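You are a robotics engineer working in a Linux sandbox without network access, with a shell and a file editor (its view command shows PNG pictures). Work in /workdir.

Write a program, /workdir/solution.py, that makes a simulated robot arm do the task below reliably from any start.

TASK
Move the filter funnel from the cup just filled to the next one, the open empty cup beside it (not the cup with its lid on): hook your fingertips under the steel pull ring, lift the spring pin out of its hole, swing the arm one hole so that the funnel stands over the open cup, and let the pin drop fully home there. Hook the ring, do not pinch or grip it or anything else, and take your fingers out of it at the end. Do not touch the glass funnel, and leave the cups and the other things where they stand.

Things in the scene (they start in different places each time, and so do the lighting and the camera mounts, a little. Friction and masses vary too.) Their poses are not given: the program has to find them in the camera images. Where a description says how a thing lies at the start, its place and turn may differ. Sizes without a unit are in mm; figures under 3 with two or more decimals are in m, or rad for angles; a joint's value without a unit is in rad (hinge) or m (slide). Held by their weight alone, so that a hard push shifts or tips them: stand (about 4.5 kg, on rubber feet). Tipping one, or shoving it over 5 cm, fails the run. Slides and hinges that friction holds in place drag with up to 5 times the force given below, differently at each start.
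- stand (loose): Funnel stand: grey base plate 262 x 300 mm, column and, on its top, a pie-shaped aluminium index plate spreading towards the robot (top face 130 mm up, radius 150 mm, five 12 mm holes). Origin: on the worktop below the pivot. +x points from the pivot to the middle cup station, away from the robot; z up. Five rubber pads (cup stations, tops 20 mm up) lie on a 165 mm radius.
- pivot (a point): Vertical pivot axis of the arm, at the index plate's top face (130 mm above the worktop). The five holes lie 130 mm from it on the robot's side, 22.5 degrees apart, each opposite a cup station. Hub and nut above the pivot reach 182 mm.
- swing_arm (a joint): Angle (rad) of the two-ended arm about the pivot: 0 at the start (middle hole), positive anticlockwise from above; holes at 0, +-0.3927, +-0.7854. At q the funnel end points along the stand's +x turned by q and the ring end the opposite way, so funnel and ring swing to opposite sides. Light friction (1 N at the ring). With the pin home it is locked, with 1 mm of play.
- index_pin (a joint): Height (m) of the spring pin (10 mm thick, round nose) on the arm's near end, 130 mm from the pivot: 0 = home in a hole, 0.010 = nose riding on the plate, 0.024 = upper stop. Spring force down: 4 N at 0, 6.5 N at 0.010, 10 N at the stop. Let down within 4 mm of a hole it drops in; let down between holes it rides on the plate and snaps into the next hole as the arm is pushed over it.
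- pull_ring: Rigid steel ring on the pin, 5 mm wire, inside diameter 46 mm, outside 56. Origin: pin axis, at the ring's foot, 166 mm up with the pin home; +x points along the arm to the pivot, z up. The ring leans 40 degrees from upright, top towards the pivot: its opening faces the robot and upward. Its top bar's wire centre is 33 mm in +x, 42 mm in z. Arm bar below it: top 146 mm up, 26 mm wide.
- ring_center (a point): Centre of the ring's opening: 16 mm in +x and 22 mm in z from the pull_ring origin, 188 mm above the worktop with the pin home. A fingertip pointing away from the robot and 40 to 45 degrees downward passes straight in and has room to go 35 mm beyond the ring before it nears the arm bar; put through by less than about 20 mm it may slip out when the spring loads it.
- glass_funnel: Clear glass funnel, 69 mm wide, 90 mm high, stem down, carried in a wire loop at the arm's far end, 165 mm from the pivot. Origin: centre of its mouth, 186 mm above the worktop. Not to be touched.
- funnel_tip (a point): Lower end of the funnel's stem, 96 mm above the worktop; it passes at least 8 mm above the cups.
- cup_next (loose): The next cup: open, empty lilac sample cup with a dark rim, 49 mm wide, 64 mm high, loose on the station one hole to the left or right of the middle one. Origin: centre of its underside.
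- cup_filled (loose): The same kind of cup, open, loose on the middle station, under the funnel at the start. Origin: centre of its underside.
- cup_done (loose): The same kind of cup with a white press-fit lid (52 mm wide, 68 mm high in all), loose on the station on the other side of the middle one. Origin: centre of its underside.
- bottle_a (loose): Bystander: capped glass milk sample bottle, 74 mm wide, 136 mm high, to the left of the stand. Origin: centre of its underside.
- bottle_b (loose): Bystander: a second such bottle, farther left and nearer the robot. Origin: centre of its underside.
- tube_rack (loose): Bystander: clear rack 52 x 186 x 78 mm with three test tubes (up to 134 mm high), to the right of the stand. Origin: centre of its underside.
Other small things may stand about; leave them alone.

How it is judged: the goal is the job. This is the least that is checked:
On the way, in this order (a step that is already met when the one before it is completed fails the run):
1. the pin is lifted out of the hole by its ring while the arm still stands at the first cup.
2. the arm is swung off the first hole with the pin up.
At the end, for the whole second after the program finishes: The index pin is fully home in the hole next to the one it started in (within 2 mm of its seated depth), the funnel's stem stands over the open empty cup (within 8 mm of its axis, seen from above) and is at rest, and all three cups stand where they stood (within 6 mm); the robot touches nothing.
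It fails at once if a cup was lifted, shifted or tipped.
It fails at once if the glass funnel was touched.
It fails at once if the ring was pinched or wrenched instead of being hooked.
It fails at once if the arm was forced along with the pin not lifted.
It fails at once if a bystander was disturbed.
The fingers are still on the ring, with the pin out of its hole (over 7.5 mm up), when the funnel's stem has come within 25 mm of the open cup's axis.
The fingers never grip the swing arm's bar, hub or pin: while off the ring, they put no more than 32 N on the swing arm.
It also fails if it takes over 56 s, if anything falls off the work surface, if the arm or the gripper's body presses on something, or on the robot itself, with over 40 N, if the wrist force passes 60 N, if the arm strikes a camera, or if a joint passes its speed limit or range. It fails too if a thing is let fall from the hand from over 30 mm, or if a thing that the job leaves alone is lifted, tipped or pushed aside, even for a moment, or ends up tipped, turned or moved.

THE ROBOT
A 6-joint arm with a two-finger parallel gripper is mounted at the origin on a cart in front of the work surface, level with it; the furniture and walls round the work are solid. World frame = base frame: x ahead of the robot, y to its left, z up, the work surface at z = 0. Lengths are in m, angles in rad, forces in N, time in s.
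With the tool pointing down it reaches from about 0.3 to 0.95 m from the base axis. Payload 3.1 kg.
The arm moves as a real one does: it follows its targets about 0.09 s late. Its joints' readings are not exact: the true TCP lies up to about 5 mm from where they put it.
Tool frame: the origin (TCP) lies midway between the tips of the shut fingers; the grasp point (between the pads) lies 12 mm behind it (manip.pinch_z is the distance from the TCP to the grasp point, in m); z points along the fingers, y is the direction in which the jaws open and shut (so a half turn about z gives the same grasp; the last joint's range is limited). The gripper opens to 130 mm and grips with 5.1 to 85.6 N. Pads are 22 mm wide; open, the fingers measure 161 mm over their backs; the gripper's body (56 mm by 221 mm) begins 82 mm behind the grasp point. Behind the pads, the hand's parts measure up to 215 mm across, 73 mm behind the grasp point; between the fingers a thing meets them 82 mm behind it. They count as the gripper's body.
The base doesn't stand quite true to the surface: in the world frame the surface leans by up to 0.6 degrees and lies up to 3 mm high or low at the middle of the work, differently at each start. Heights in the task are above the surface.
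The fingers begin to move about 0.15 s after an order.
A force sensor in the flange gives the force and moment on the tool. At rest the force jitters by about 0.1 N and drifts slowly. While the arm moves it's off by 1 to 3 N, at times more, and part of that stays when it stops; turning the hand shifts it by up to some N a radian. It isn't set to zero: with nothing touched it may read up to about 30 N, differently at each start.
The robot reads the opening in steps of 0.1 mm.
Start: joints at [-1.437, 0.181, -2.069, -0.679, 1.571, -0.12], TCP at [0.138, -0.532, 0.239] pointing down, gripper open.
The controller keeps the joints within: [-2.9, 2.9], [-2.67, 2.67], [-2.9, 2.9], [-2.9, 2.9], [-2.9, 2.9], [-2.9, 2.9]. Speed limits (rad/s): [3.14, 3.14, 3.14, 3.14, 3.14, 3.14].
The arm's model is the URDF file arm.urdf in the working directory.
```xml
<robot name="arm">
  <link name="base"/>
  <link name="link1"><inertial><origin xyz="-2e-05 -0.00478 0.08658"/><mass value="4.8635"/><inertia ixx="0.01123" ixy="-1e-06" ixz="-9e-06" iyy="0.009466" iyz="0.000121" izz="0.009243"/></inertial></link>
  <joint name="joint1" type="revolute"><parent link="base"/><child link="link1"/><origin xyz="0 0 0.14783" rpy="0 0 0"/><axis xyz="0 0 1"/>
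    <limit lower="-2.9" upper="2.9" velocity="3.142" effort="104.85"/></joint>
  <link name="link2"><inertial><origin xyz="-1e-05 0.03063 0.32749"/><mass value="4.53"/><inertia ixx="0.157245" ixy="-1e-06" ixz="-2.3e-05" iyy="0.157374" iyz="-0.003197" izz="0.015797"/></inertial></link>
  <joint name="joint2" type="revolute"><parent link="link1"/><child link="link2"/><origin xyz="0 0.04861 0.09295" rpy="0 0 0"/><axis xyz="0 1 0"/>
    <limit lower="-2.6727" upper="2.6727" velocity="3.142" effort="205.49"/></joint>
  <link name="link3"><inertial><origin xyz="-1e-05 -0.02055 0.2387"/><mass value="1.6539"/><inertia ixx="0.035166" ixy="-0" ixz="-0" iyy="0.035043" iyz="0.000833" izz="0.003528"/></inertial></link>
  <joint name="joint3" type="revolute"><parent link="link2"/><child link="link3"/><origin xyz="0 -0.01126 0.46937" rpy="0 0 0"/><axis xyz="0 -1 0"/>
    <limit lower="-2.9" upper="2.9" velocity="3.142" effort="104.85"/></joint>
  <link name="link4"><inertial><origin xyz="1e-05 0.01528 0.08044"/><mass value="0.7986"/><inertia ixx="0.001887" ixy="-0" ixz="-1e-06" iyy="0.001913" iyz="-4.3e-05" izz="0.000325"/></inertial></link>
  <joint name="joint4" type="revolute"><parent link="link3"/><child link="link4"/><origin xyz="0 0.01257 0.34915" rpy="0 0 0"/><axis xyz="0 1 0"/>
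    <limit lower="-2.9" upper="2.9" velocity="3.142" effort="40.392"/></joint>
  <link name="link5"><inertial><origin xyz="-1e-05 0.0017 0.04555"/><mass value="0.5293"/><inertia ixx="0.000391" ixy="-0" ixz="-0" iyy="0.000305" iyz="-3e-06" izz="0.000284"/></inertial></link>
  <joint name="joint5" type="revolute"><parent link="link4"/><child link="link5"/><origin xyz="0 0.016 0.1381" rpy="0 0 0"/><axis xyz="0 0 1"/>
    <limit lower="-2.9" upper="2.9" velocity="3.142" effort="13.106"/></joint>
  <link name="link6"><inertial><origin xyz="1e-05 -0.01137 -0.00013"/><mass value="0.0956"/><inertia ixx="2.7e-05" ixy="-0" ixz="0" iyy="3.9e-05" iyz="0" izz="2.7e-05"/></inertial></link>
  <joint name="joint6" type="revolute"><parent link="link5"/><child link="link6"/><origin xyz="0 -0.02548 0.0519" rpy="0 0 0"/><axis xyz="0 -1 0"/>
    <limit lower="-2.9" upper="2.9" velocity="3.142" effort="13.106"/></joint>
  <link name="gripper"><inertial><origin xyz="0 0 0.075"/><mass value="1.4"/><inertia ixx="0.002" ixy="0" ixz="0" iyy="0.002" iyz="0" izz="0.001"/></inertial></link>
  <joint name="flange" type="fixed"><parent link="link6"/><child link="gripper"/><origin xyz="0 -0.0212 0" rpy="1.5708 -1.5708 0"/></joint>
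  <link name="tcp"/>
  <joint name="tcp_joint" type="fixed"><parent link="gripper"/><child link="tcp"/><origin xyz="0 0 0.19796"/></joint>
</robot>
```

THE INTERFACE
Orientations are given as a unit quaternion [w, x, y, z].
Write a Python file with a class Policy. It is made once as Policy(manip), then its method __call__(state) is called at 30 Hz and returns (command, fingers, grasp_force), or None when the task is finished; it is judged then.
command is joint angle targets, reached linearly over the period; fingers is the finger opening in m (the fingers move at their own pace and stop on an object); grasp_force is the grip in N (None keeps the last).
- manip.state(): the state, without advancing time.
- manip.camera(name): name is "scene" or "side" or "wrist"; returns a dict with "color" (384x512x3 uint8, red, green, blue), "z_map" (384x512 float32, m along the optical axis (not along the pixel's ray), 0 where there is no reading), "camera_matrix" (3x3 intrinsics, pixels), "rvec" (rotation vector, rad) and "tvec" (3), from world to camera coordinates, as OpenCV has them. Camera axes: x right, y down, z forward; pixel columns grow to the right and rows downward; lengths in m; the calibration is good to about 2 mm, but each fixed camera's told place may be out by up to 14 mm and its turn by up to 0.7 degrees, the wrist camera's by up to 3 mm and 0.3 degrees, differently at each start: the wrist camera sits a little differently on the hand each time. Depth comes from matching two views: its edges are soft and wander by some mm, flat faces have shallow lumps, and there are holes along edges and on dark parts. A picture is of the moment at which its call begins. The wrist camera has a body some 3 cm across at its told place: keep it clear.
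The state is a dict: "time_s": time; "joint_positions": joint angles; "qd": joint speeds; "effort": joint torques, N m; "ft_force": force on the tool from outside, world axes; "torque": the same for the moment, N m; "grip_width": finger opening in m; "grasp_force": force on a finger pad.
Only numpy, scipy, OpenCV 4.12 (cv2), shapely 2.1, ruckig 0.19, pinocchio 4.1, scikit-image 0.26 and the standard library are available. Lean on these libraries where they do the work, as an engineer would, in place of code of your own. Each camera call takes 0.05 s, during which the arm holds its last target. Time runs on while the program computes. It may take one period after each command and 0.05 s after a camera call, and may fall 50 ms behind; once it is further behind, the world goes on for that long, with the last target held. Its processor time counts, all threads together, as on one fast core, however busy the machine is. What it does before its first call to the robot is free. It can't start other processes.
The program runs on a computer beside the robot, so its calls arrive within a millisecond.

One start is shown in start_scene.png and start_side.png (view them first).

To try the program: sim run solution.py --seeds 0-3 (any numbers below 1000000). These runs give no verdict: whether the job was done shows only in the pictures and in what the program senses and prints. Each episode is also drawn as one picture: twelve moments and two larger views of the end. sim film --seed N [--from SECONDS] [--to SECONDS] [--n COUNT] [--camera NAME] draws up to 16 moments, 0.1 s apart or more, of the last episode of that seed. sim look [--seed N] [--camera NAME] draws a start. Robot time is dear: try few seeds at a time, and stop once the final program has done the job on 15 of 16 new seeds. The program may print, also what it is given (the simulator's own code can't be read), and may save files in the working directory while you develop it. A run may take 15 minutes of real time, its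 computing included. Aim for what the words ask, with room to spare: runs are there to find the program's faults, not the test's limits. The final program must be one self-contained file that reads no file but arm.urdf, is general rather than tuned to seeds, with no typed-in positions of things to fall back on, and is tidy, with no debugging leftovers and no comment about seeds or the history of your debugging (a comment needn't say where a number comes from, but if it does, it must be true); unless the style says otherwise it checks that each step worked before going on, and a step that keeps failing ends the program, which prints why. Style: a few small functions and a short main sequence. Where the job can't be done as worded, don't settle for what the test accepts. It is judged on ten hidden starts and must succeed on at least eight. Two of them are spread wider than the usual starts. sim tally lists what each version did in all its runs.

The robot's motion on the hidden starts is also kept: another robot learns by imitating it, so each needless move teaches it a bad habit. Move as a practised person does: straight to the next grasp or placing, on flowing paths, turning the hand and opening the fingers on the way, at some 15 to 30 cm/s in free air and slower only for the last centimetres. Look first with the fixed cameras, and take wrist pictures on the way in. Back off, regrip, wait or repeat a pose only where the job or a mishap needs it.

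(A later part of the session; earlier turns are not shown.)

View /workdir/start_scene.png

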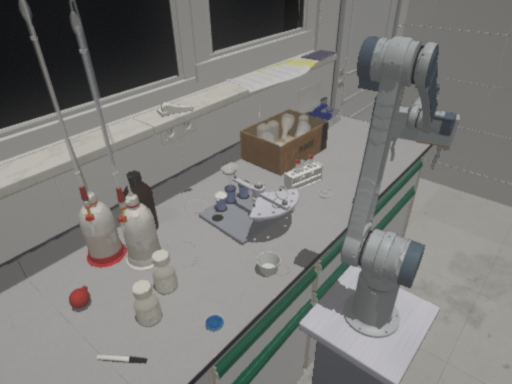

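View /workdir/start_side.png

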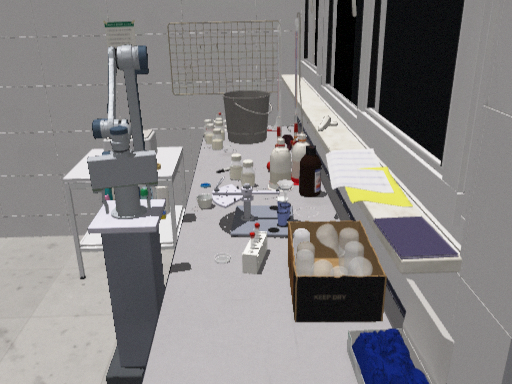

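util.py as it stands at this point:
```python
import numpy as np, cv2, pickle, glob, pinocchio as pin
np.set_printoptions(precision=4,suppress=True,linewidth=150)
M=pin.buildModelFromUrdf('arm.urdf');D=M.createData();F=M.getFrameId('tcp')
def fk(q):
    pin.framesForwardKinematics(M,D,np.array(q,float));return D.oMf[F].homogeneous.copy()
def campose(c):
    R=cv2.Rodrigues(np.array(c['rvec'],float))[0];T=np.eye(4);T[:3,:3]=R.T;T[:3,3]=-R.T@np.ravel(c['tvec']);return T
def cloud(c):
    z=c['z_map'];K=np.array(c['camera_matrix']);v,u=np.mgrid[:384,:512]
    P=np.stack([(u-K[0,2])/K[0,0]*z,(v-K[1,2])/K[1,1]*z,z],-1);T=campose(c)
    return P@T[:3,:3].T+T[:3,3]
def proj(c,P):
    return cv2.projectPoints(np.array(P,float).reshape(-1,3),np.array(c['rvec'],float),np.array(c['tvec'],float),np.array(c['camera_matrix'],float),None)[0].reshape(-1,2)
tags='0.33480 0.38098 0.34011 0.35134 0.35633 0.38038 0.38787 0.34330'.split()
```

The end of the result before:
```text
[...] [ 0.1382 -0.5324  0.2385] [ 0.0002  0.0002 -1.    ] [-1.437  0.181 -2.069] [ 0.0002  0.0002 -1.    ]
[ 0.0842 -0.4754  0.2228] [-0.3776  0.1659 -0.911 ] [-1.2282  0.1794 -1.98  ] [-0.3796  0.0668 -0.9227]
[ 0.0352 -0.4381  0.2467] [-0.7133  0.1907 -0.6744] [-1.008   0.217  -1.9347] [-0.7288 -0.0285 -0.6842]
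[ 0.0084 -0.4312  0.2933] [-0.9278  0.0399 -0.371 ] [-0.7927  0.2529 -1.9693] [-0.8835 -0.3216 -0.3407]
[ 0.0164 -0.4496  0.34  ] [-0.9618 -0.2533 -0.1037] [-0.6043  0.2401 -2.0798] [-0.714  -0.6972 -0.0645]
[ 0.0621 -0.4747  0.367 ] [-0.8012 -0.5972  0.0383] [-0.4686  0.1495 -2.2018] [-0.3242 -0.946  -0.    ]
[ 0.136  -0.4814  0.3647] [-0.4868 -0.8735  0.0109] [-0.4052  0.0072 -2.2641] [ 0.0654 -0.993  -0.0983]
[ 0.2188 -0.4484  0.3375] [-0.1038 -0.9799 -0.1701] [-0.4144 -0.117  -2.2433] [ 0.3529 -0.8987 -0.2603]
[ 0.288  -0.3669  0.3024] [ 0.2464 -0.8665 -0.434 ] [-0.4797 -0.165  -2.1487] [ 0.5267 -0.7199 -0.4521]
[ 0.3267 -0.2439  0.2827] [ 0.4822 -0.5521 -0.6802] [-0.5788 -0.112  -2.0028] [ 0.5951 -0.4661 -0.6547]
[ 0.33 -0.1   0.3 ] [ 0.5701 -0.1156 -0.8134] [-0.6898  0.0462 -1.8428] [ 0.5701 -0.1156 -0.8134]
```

```bash
cd /workdir; cat > base.py <<'E'
import cv2
import numpy as np
import pinocchio as pin

DT = 1 / 30
MODEL = pin.buildModelFromUrdf("arm.urdf")
DATA = MODEL.createData()
TCP = MODEL.getFrameId("tcp")

def tcp_pose(q):
    pin.framesForwardKinematics(MODEL, DATA, q)
    return DATA.oMf[TCP].copy()

def solve_ik(goal, q):
    for _ in range(100):
        error = pin.log6(tcp_pose(q).actInv(goal)).vector
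        if np.linalg.norm(error) < 1e-5:
            return q
        step = np.linalg.lstsq(pin.computeFrameJacobian(MODEL, DATA, q, TCP), error, rcond=1e-3)[0]
        q = q + step / max(1, np.abs(step).max() / 0.3)
    raise RuntimeError

def place_tcp(point, q):
    q = q.copy()
    for _ in range(6):
        jac = pin.computeFrameJacobian(MODEL, DATA, q, TCP, pin.LOCAL_WORLD_ALIGNED)
        q[:3] += np.linalg.solve(jac[:3, :3], point - tcp_pose(q).translation)
    return q

def frame(xyz, yaw=0.0, pitch=0.0):
    return pin.SE3(pin.rpy.rpyToMatrix(0.0, pitch, yaw), np.array(xyz, float))

def camera_pose(shot):
    return pin.SE3(cv2.Rodrigues(shot["rvec"])[0], np.ravel(shot["tvec"])).inverse()

def cloud(shot):
    v, u = np.nonzero(shot["z_map"])
    rays = np.c_[u, v, np.ones(len(u))] @ np.linalg.inv(shot["camera_matrix"]).T
    cam = camera_pose(shot)
    return rays * shot["z_map"][v, u, None] @ cam.rotation.T + cam.translation

def fit_plane(points, height, bands):
    rows = np.c_[points[:, :2], np.ones(len(points))]
    plane = np.array([0, 0, height])
    for band in bands:
        near = np.abs(points[:, 2] - rows @ plane) < band
        plane = np.linalg.lstsq(rows[near], points[near, 2], rcond=None)[0]
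    return plane

def find_stand(shots):
    cell, corner, size, half = 0.005, np.array([0.1, -0.7]), (180, 280), 44
    seen = np.zeros(size, np.float32)
    for shot in shots:
        p = cloud(shot)
        p = p[(p[:, 0] > 0.25) & (p[:, 0] < 0.99) & (np.abs(p[:, 1]) < 0.69)]
        top = fit_plane(p[::10], 0, (0.04, 0.015, 0.006))
        h = p[:, 2] - p[:, :2] @ top[:2] - top[2]
        i, j = np.rint((p[(h > 0.115) & (h < 0.195), :2] - corner) / cell).astype(int).T
        seen[i, j] = 1
    seen = cv2.morphologyEx(seen, cv2.MORPH_CLOSE, np.ones((3, 3)))
    gx, gy = np.mgrid[-half:half + 1, -half:half + 1] * cell
    found = []
    for yaw in np.radians(np.arange(-60, 61, 3)):
        w = (gx + 1j * gy) * np.exp(-1j * yaw)
        shape = ((abs(w) < 0.15) & (abs(np.angle(-w)) < 1.0) | (abs(w) < 0.025)
                 | (abs(w.imag) < 0.012) & (abs(w.real) < 0.14) | (abs(w - 0.165) < 0.03))
        _, score, _, (j, i) = cv2.minMaxLoc(cv2.matchTemplate(seen, shape.astype(np.float32), cv2.TM_CCOEFF_NORMED))
        found.append((score, *(corner + (np.array([i, j]) + half) * cell), yaw))
    score, x, y, yaw = max(found)
    print('coarse', score, x, y, yaw)
    return frame([x, y, 0], yaw)
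E
cat > t.py <<'E'
from util import *
import base,time
for t in tags:
    d=pickle.load(open(f'data/p_{t}.pkl','rb'));t0=time.process_time();base.find_stand([d['scene'],d['side']]);print(time.process_time()-t0)
E
python3 t.py
cat base.py > probe2.py; cat >> probe2.py <<'E'
import pickle
def hook(stand, depth):
    return stand*frame([-.114,0,.188],0,np.radians(90+42))*frame([0,0,depth])
def ease(T):
    s=np.linspace(0,1,int(T/DT)+1)[1:];return s**3*(10-15*s+6*s*s)
class Policy:
    def __init__(s,m): s.m=m;s.g=s.run()
    def __call__(s,st):
        s.st=st;q=next(s.g,None)
        return None if q is None else (q,0.,20.)
    def run(s):
        sh=[s.m.camera(n) for n in ('scene','side')]
        stand=find_stand(sh);tag='%.5f'%abs(sh[0]['tvec'].ravel()[0])
        q0=s.st['joint_positions'];g=hook(stand,-.13);q1=solve_ik(g,np.array([-.4,0,-2,1.8,-1.57,0]));p0=tcp_pose(q0).translation;q=q0
        for u in ease(3.5):
            q=place_tcp(p0+u*(g.translation-p0),np.r_[q[:3],(q0+u*(q1-q0))[3:]]);yield q
        out=[];d0=-.13
        for d in (-.13,-.09,-.05):
            for u in ease(.6): q=solve_ik(hook(stand,d0+u*(d-d0)),q);yield q
            d0=d
            for _ in range(6): yield q
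            out.append((s.m.camera('wrist'),s.st));print(s.st['joint_positions']-q,s.st['ft_force'],s.st['grip_width'])
        pickle.dump((stand.homogeneous,out),open(f'data/w_{tag}.pkl','wb'))
E
```

```text
coarse 0.841271162033081 0.555 -0.21499999999999997 -0.3665191429188092
0.380826761
coarse 0.8765813112258911 0.555 -0.12 0.05235987755982989
0.3971960729999999
coarse 0.8524392247200012 0.515 -0.19999999999999996 -0.47123889803846897
0.3851351390000002
coarse 0.8697766065597534 0.555 -0.1349999999999999 -0.05235987755982989
0.411187274
coarse 0.8424095511436462 0.59 -0.02499999999999991 -0.2617993877991494
0.4148406790000001
coarse 0.8313650488853455 0.555 -0.07499999999999996 -0.10471975511965978
0.43288377099999975
coarse 0.8608036637306213 0.56 -0.11499999999999999 -0.10471975511965978
0.3866565940000002
coarse 0.8131980299949646 0.56 0.010000000000000009 -0.20943951023931956
0.38311300500000023
```

```bash
cd /workdir; sim run probe2.py --seeds 1-2;  sim run probe2.py --seeds 7; ls pics; cat > v2.py <<'E'
from util import *
rows=[];dd=[]
for f in sorted(glob.glob('data/w_*')):
    S,out=pickle.load(open(f,'rb'))
    rows.append(np.hstack([c['color'][...,::-1] for c,_ in out]))
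    dd.append(np.hstack([cv2.applyColorMap(np.clip(cloud(c)[...,2]/.25*255,0,255).astype(np.uint8),cv2.COLORMAP_TURBO)*(c['z_map']>0)[...,None] for c,_ in out]))
cv2.imwrite('a.png',np.vstack(rows));cv2.imwrite('b.png',np.vstack(dd))
E
python3 v2.py
```

View /workdir/a.png

View /workdir/b.png

```text
seed 1: ran (7.5 s, 0.05 s of it while the program computed)
  peaks (forces smoothed over 0.04 s; joint_speed as a share of its limit): {'wrist_N': 2.73, 'joint_speed': 0.7}
  printed:
    coarse 0.8765813112258911 0.555 -0.12 0.05235987755982989
    [-3.61581619e-05 -1.11438968e-05  1.93376613e-04 -3.00867310e-05
      5.69748428e-05 -2.79954591e-04] [ -6.61865647 -11.15621422 -10.70416225] 0.000402
    [ 8.69552483e-04  2.59776367e-05 -7.98321330e-05  6.25271779e-04
     -2.44013309e-04  4.57146631e-04] [ -6.30738684 -10.77233166  -9.52988798] 0.000402
    [1.72674416e-03 1.29059409e-04 1.63714819e-05 3.56261292e-05
     4.98052739e-05 3.20885991e-04] [ -6.64686911 -10.92649545  -9.80582854] 0.000402
seed 2: ran (7.5 s, 0.05 s of it while the program computed)
  peaks (forces smoothed over 0.04 s; joint_speed as a share of its limit): {'wrist_N': 2.49, 'joint_speed': 0.58}
  printed:
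    coarse 0.8524392247200012 0.515 -0.19999999999999996 -0.47123889803846897
    [-1.51472825e-04 -3.71771233e-06 -7.11042099e-06 -1.81245333e-05
      8.06507827e-05 -1.15801098e-05] [ -3.5834914   -5.33567892 -19.54903099] 0.000402
    [-1.21284078e-03  2.37355663e-04 -8.17743184e-05  2.52785532e-04
     -4.39134772e-05  9.74594943e-06] [ -4.20097789  -4.58266078 -20.11361777] 0.000402
    [-1.37454469e-03  2.01733589e-04  2.64229866e-05  7.25126627e-05
      4.60715372e-05  7.36803380e-06] [ -3.82665719  -4.27467483 -19.94067674] 0.000402
seed 1 drawn, picture: /workdir/pics/film_10_1.png
seed 2 drawn, picture: /workdir/pics/film_10_2.png
2 run
seed 7: ran (7.45 s)
  peaks (forces smoothed over 0.04 s; joint_speed as a share of its limit): {'wrist_N': 2.75, 'joint_speed': 0.55}
  printed:
    coarse 0.8131980299949646 0.56 0.010000000000000009 -0.20943951023931956
    [-1.37000961e-04  1.58964041e-06 -3.62980390e-06 -1.55851119e-05
     -4.15145716e-04 -2.27437100e-05] [ -0.2216389  -16.46852493   0.89537329] 0.000402
    [-2.16883473e-03  1.99395525e-04  4.85382708e-04  2.65373028e-04
      1.85981062e-05  5.27339975e-05] [ -0.14807967 -16.00955684   2.13348626] 0.000402
    [-1.47099825e-03  1.83877133e-04 -5.31691603e-04  7.18994606e-05
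     -3.66789374e-05 -2.68235346e-05] [ -0.64236157 -16.25837552   2.0547691 ] 0.000402
seed 7 drawn, picture: /workdir/pics/film_11_7.png
1 run
film_10_1.png
film_10_2.png
film_11_7.png
```

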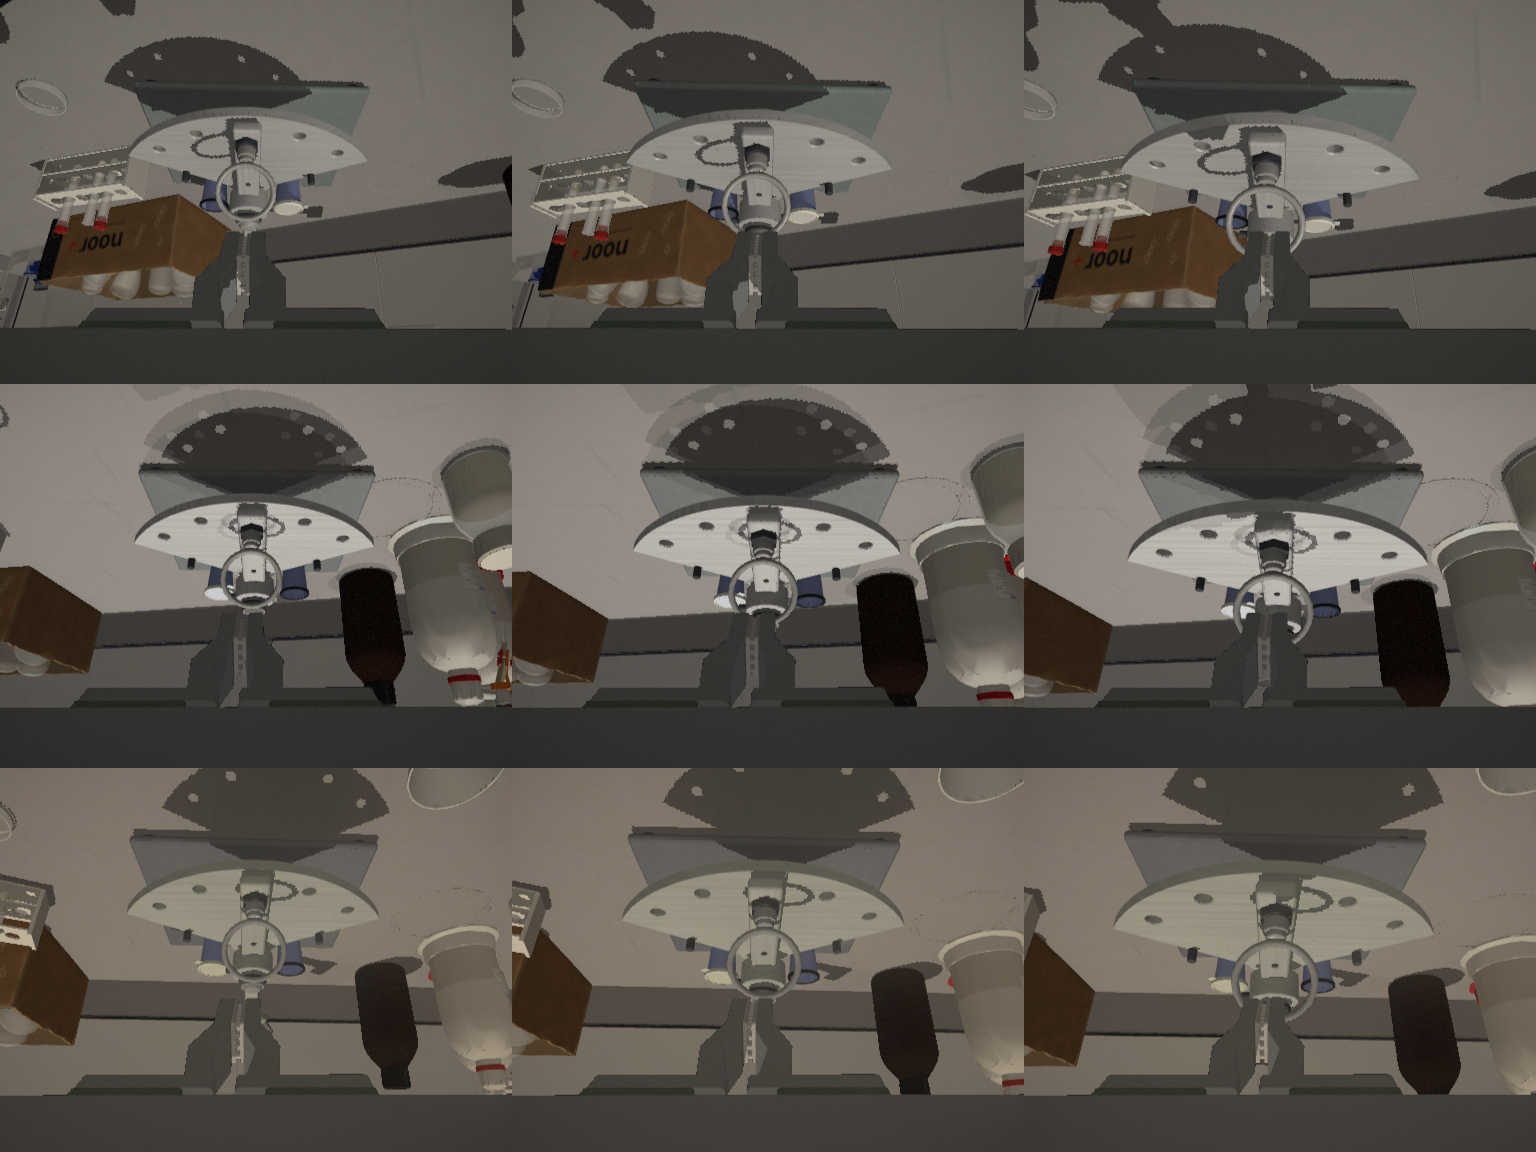

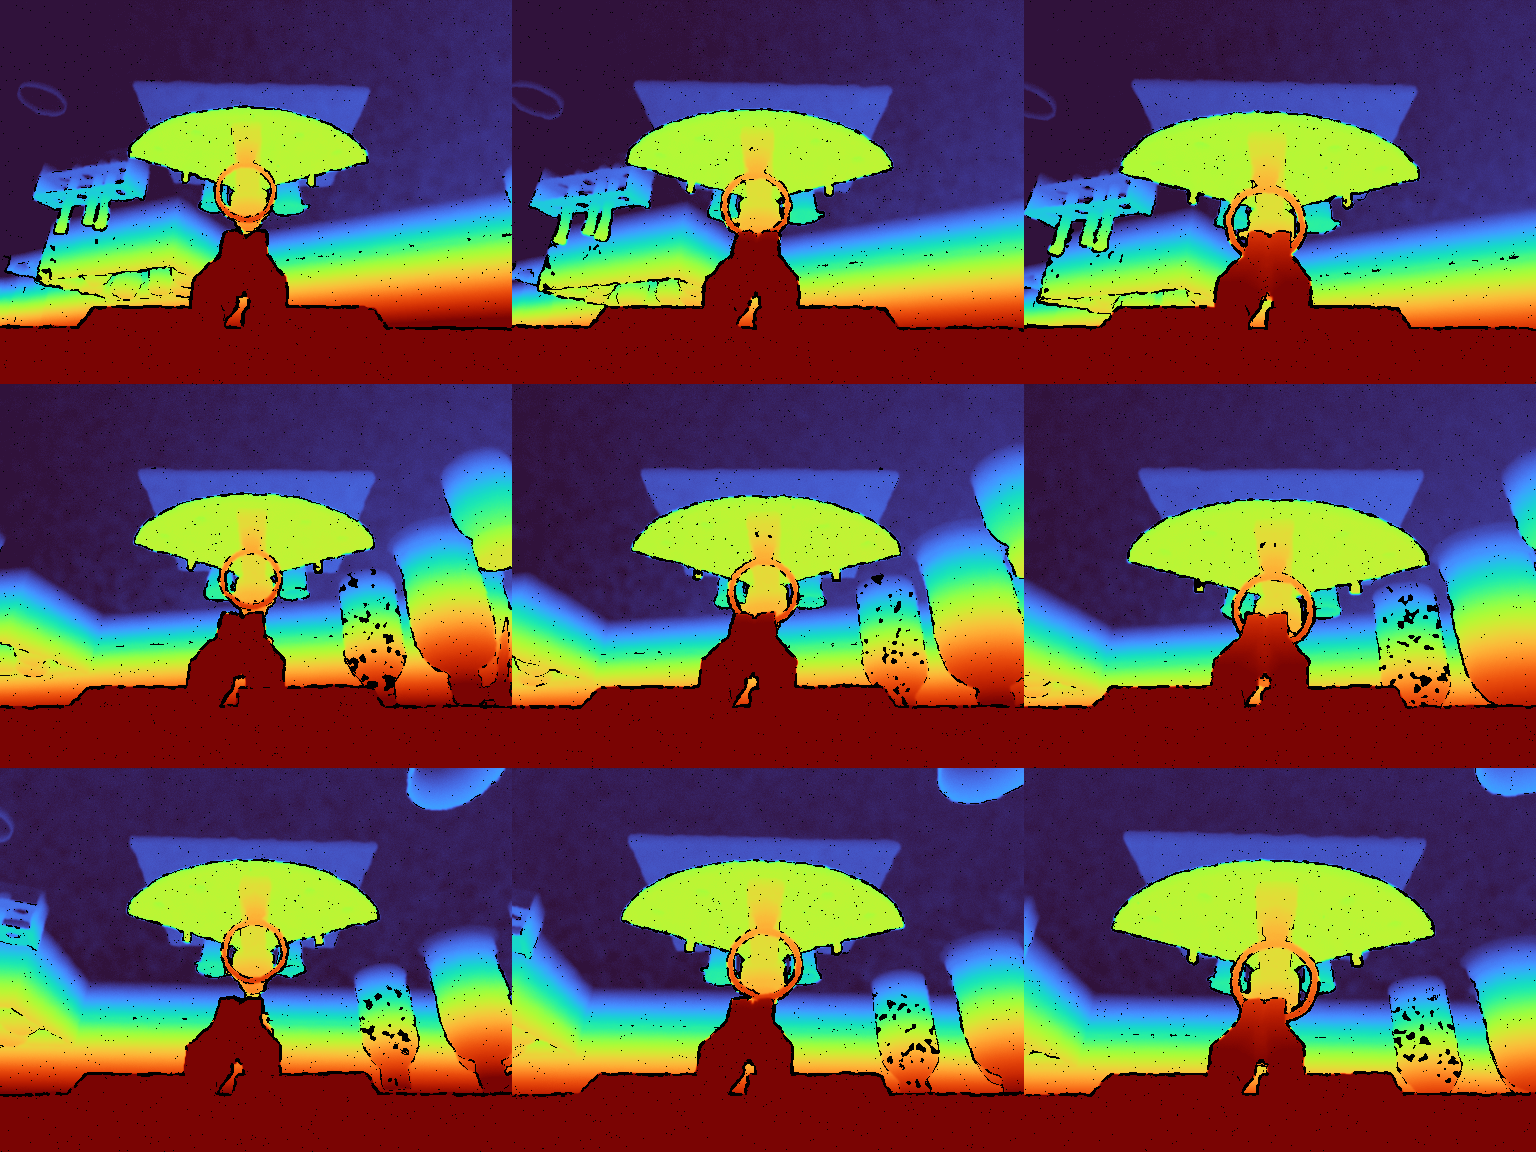

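```bash
cd /workdir; cat > v3.py <<'E'
from util import *
def plot(X,Y,C,xr,yr,s=5):
    im=np.full((int((yr[1]-yr[0])*s),int((xr[1]-xr[0])*s),3),255,np.uint8)
    for x in range(xr[0],xr[1],10): cv2.line(im,((x-xr[0])*s,0),((x-xr[0])*s,9999),(200,)*3);cv2.putText(im,str(x),((x-xr[0])*s,10),0,.35,(0,0,0))
    for y in range(yr[0],yr[1],10): cv2.line(im,(0,(yr[1]-y)*s),(9999,(yr[1]-y)*s),(200,)*3);cv2.putText(im,str(y),(0,(yr[1]-y)*s),0,.35,(0,0,0))
    col=cv2.applyColorMap(np.clip(C*255,0,255).astype(np.uint8),cv2.COLORMAP_TURBO)[:,0]
    for x,y,k in zip(X,Y,col): cv2.circle(im,(int((x-xr[0])*s),int((yr[1]-y)*s)),1,k.tolist(),-1)
    return im
if __name__=='__main__':
  rows=[]
  for f in sorted(glob.glob('data/w_*')):
    S,out=pickle.load(open(f,'rb'));c,st=out[0]
    W=cloud(c)[c['z_map']>0];T=fk(st['joint_positions']);P=(W-T[:3,3])@T[:3,:3]*1e3;P=P[(P[:,2]<10)&(P[:,2]>-80)&(abs(P[:,1])<40)]
    for z in range(0,-50,-5):
        k=P[(P[:,2]<z)&(P[:,2]>z-5)];print(z,np.percentile(k[:,1],[1,99]).round(1),np.percentile(k[:,0],[50,90]).round(1))
    Q=(W-S[:3,3])@S[:3,:3]*1e3;Q=Q[(Q[:,2]>120)&(abs(Q[:,1])<35)&(Q[:,0]<-50)&(Q[:,0]>-160)&(Q[:,2]<220)]
    rows.append(np.hstack([plot(P[:,1],P[:,2],P[:,0]/20,(-40,40),(-80,20)),plot(P[:,0],P[:,2],abs(P[:,1])/30,(-20,30),(-80,20)),plot(Q[:,0],Q[:,2],abs(Q[:,1])/30,(-160,-50),(120,220)),plot(Q[:,1],Q[:,2],(Q[:,0]+160)/110,(-40,40),(120,220))]))
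  cv2.imwrite('a.png',np.vstack(rows))
E
python3 v3.py
```

View /workdir/a.png

View /workdir/pics/film_10_1.png

```text
0 [-22.3  18.8] [7.4 8.1]
-5 [-21.3  11.6] [7.9 8.5]
-10 [-9.4 15.2] [7.9 8.4]
-15 [-9.5 15.6] [7.8 8.5]
-20 [-8.7 11.2] [7.6 8.2]
-25 [-12.5  14.4] [2.4 7.8]
-30 [-15.4  20.4] [6.7 8. ]
-35 [-19.4  20.2] [5.8 8.1]
-40 [-14.9  16.7] [5.6 8.3]
-45 [-16.5  18. ] [7.4 8.3]
0 [-10.   11.8] [8.1 9.5]
-5 [-13.9  13. ] [ 9.5 10.1]
-10 [-16.8  13.5] [ 9.5 10.2]
-15 [-17.5  18.8] [ 9.6 10.1]
-20 [-16.9  19.9] [ 9.6 10.1]
-25 [-10.6  11.9] [ 4.9 10. ]
-30 [-15.9  13.5] [ 8.2 10.2]
-35 [-20.   15.1] [ 9.2 10.4]
-40 [-15.5  14.9] [ 7.5 10.4]
-45 [-17.   16.7] [ 9.2 10.4]
0 [-27.1   8.8] [7.8 8.8]
-5 [-18.7  17.2] [8.6 9.1]
-10 [-24.1  15.9] [8.4 9.1]
-15 [-27.6   8.8] [8.4 9.2]
-20 [-25.   17.1] [8.5 9.4]
-25 [-14.9   9.6] [3.7 9.1]
-30 [-17.2  15.7] [7.  9.1]
-35 [-15.9  11.4] [8.  9.2]
-40 [-21.   16.2] [6.2 9.2]
-45 [-19.1  15.4] [7.3 9.2]
```

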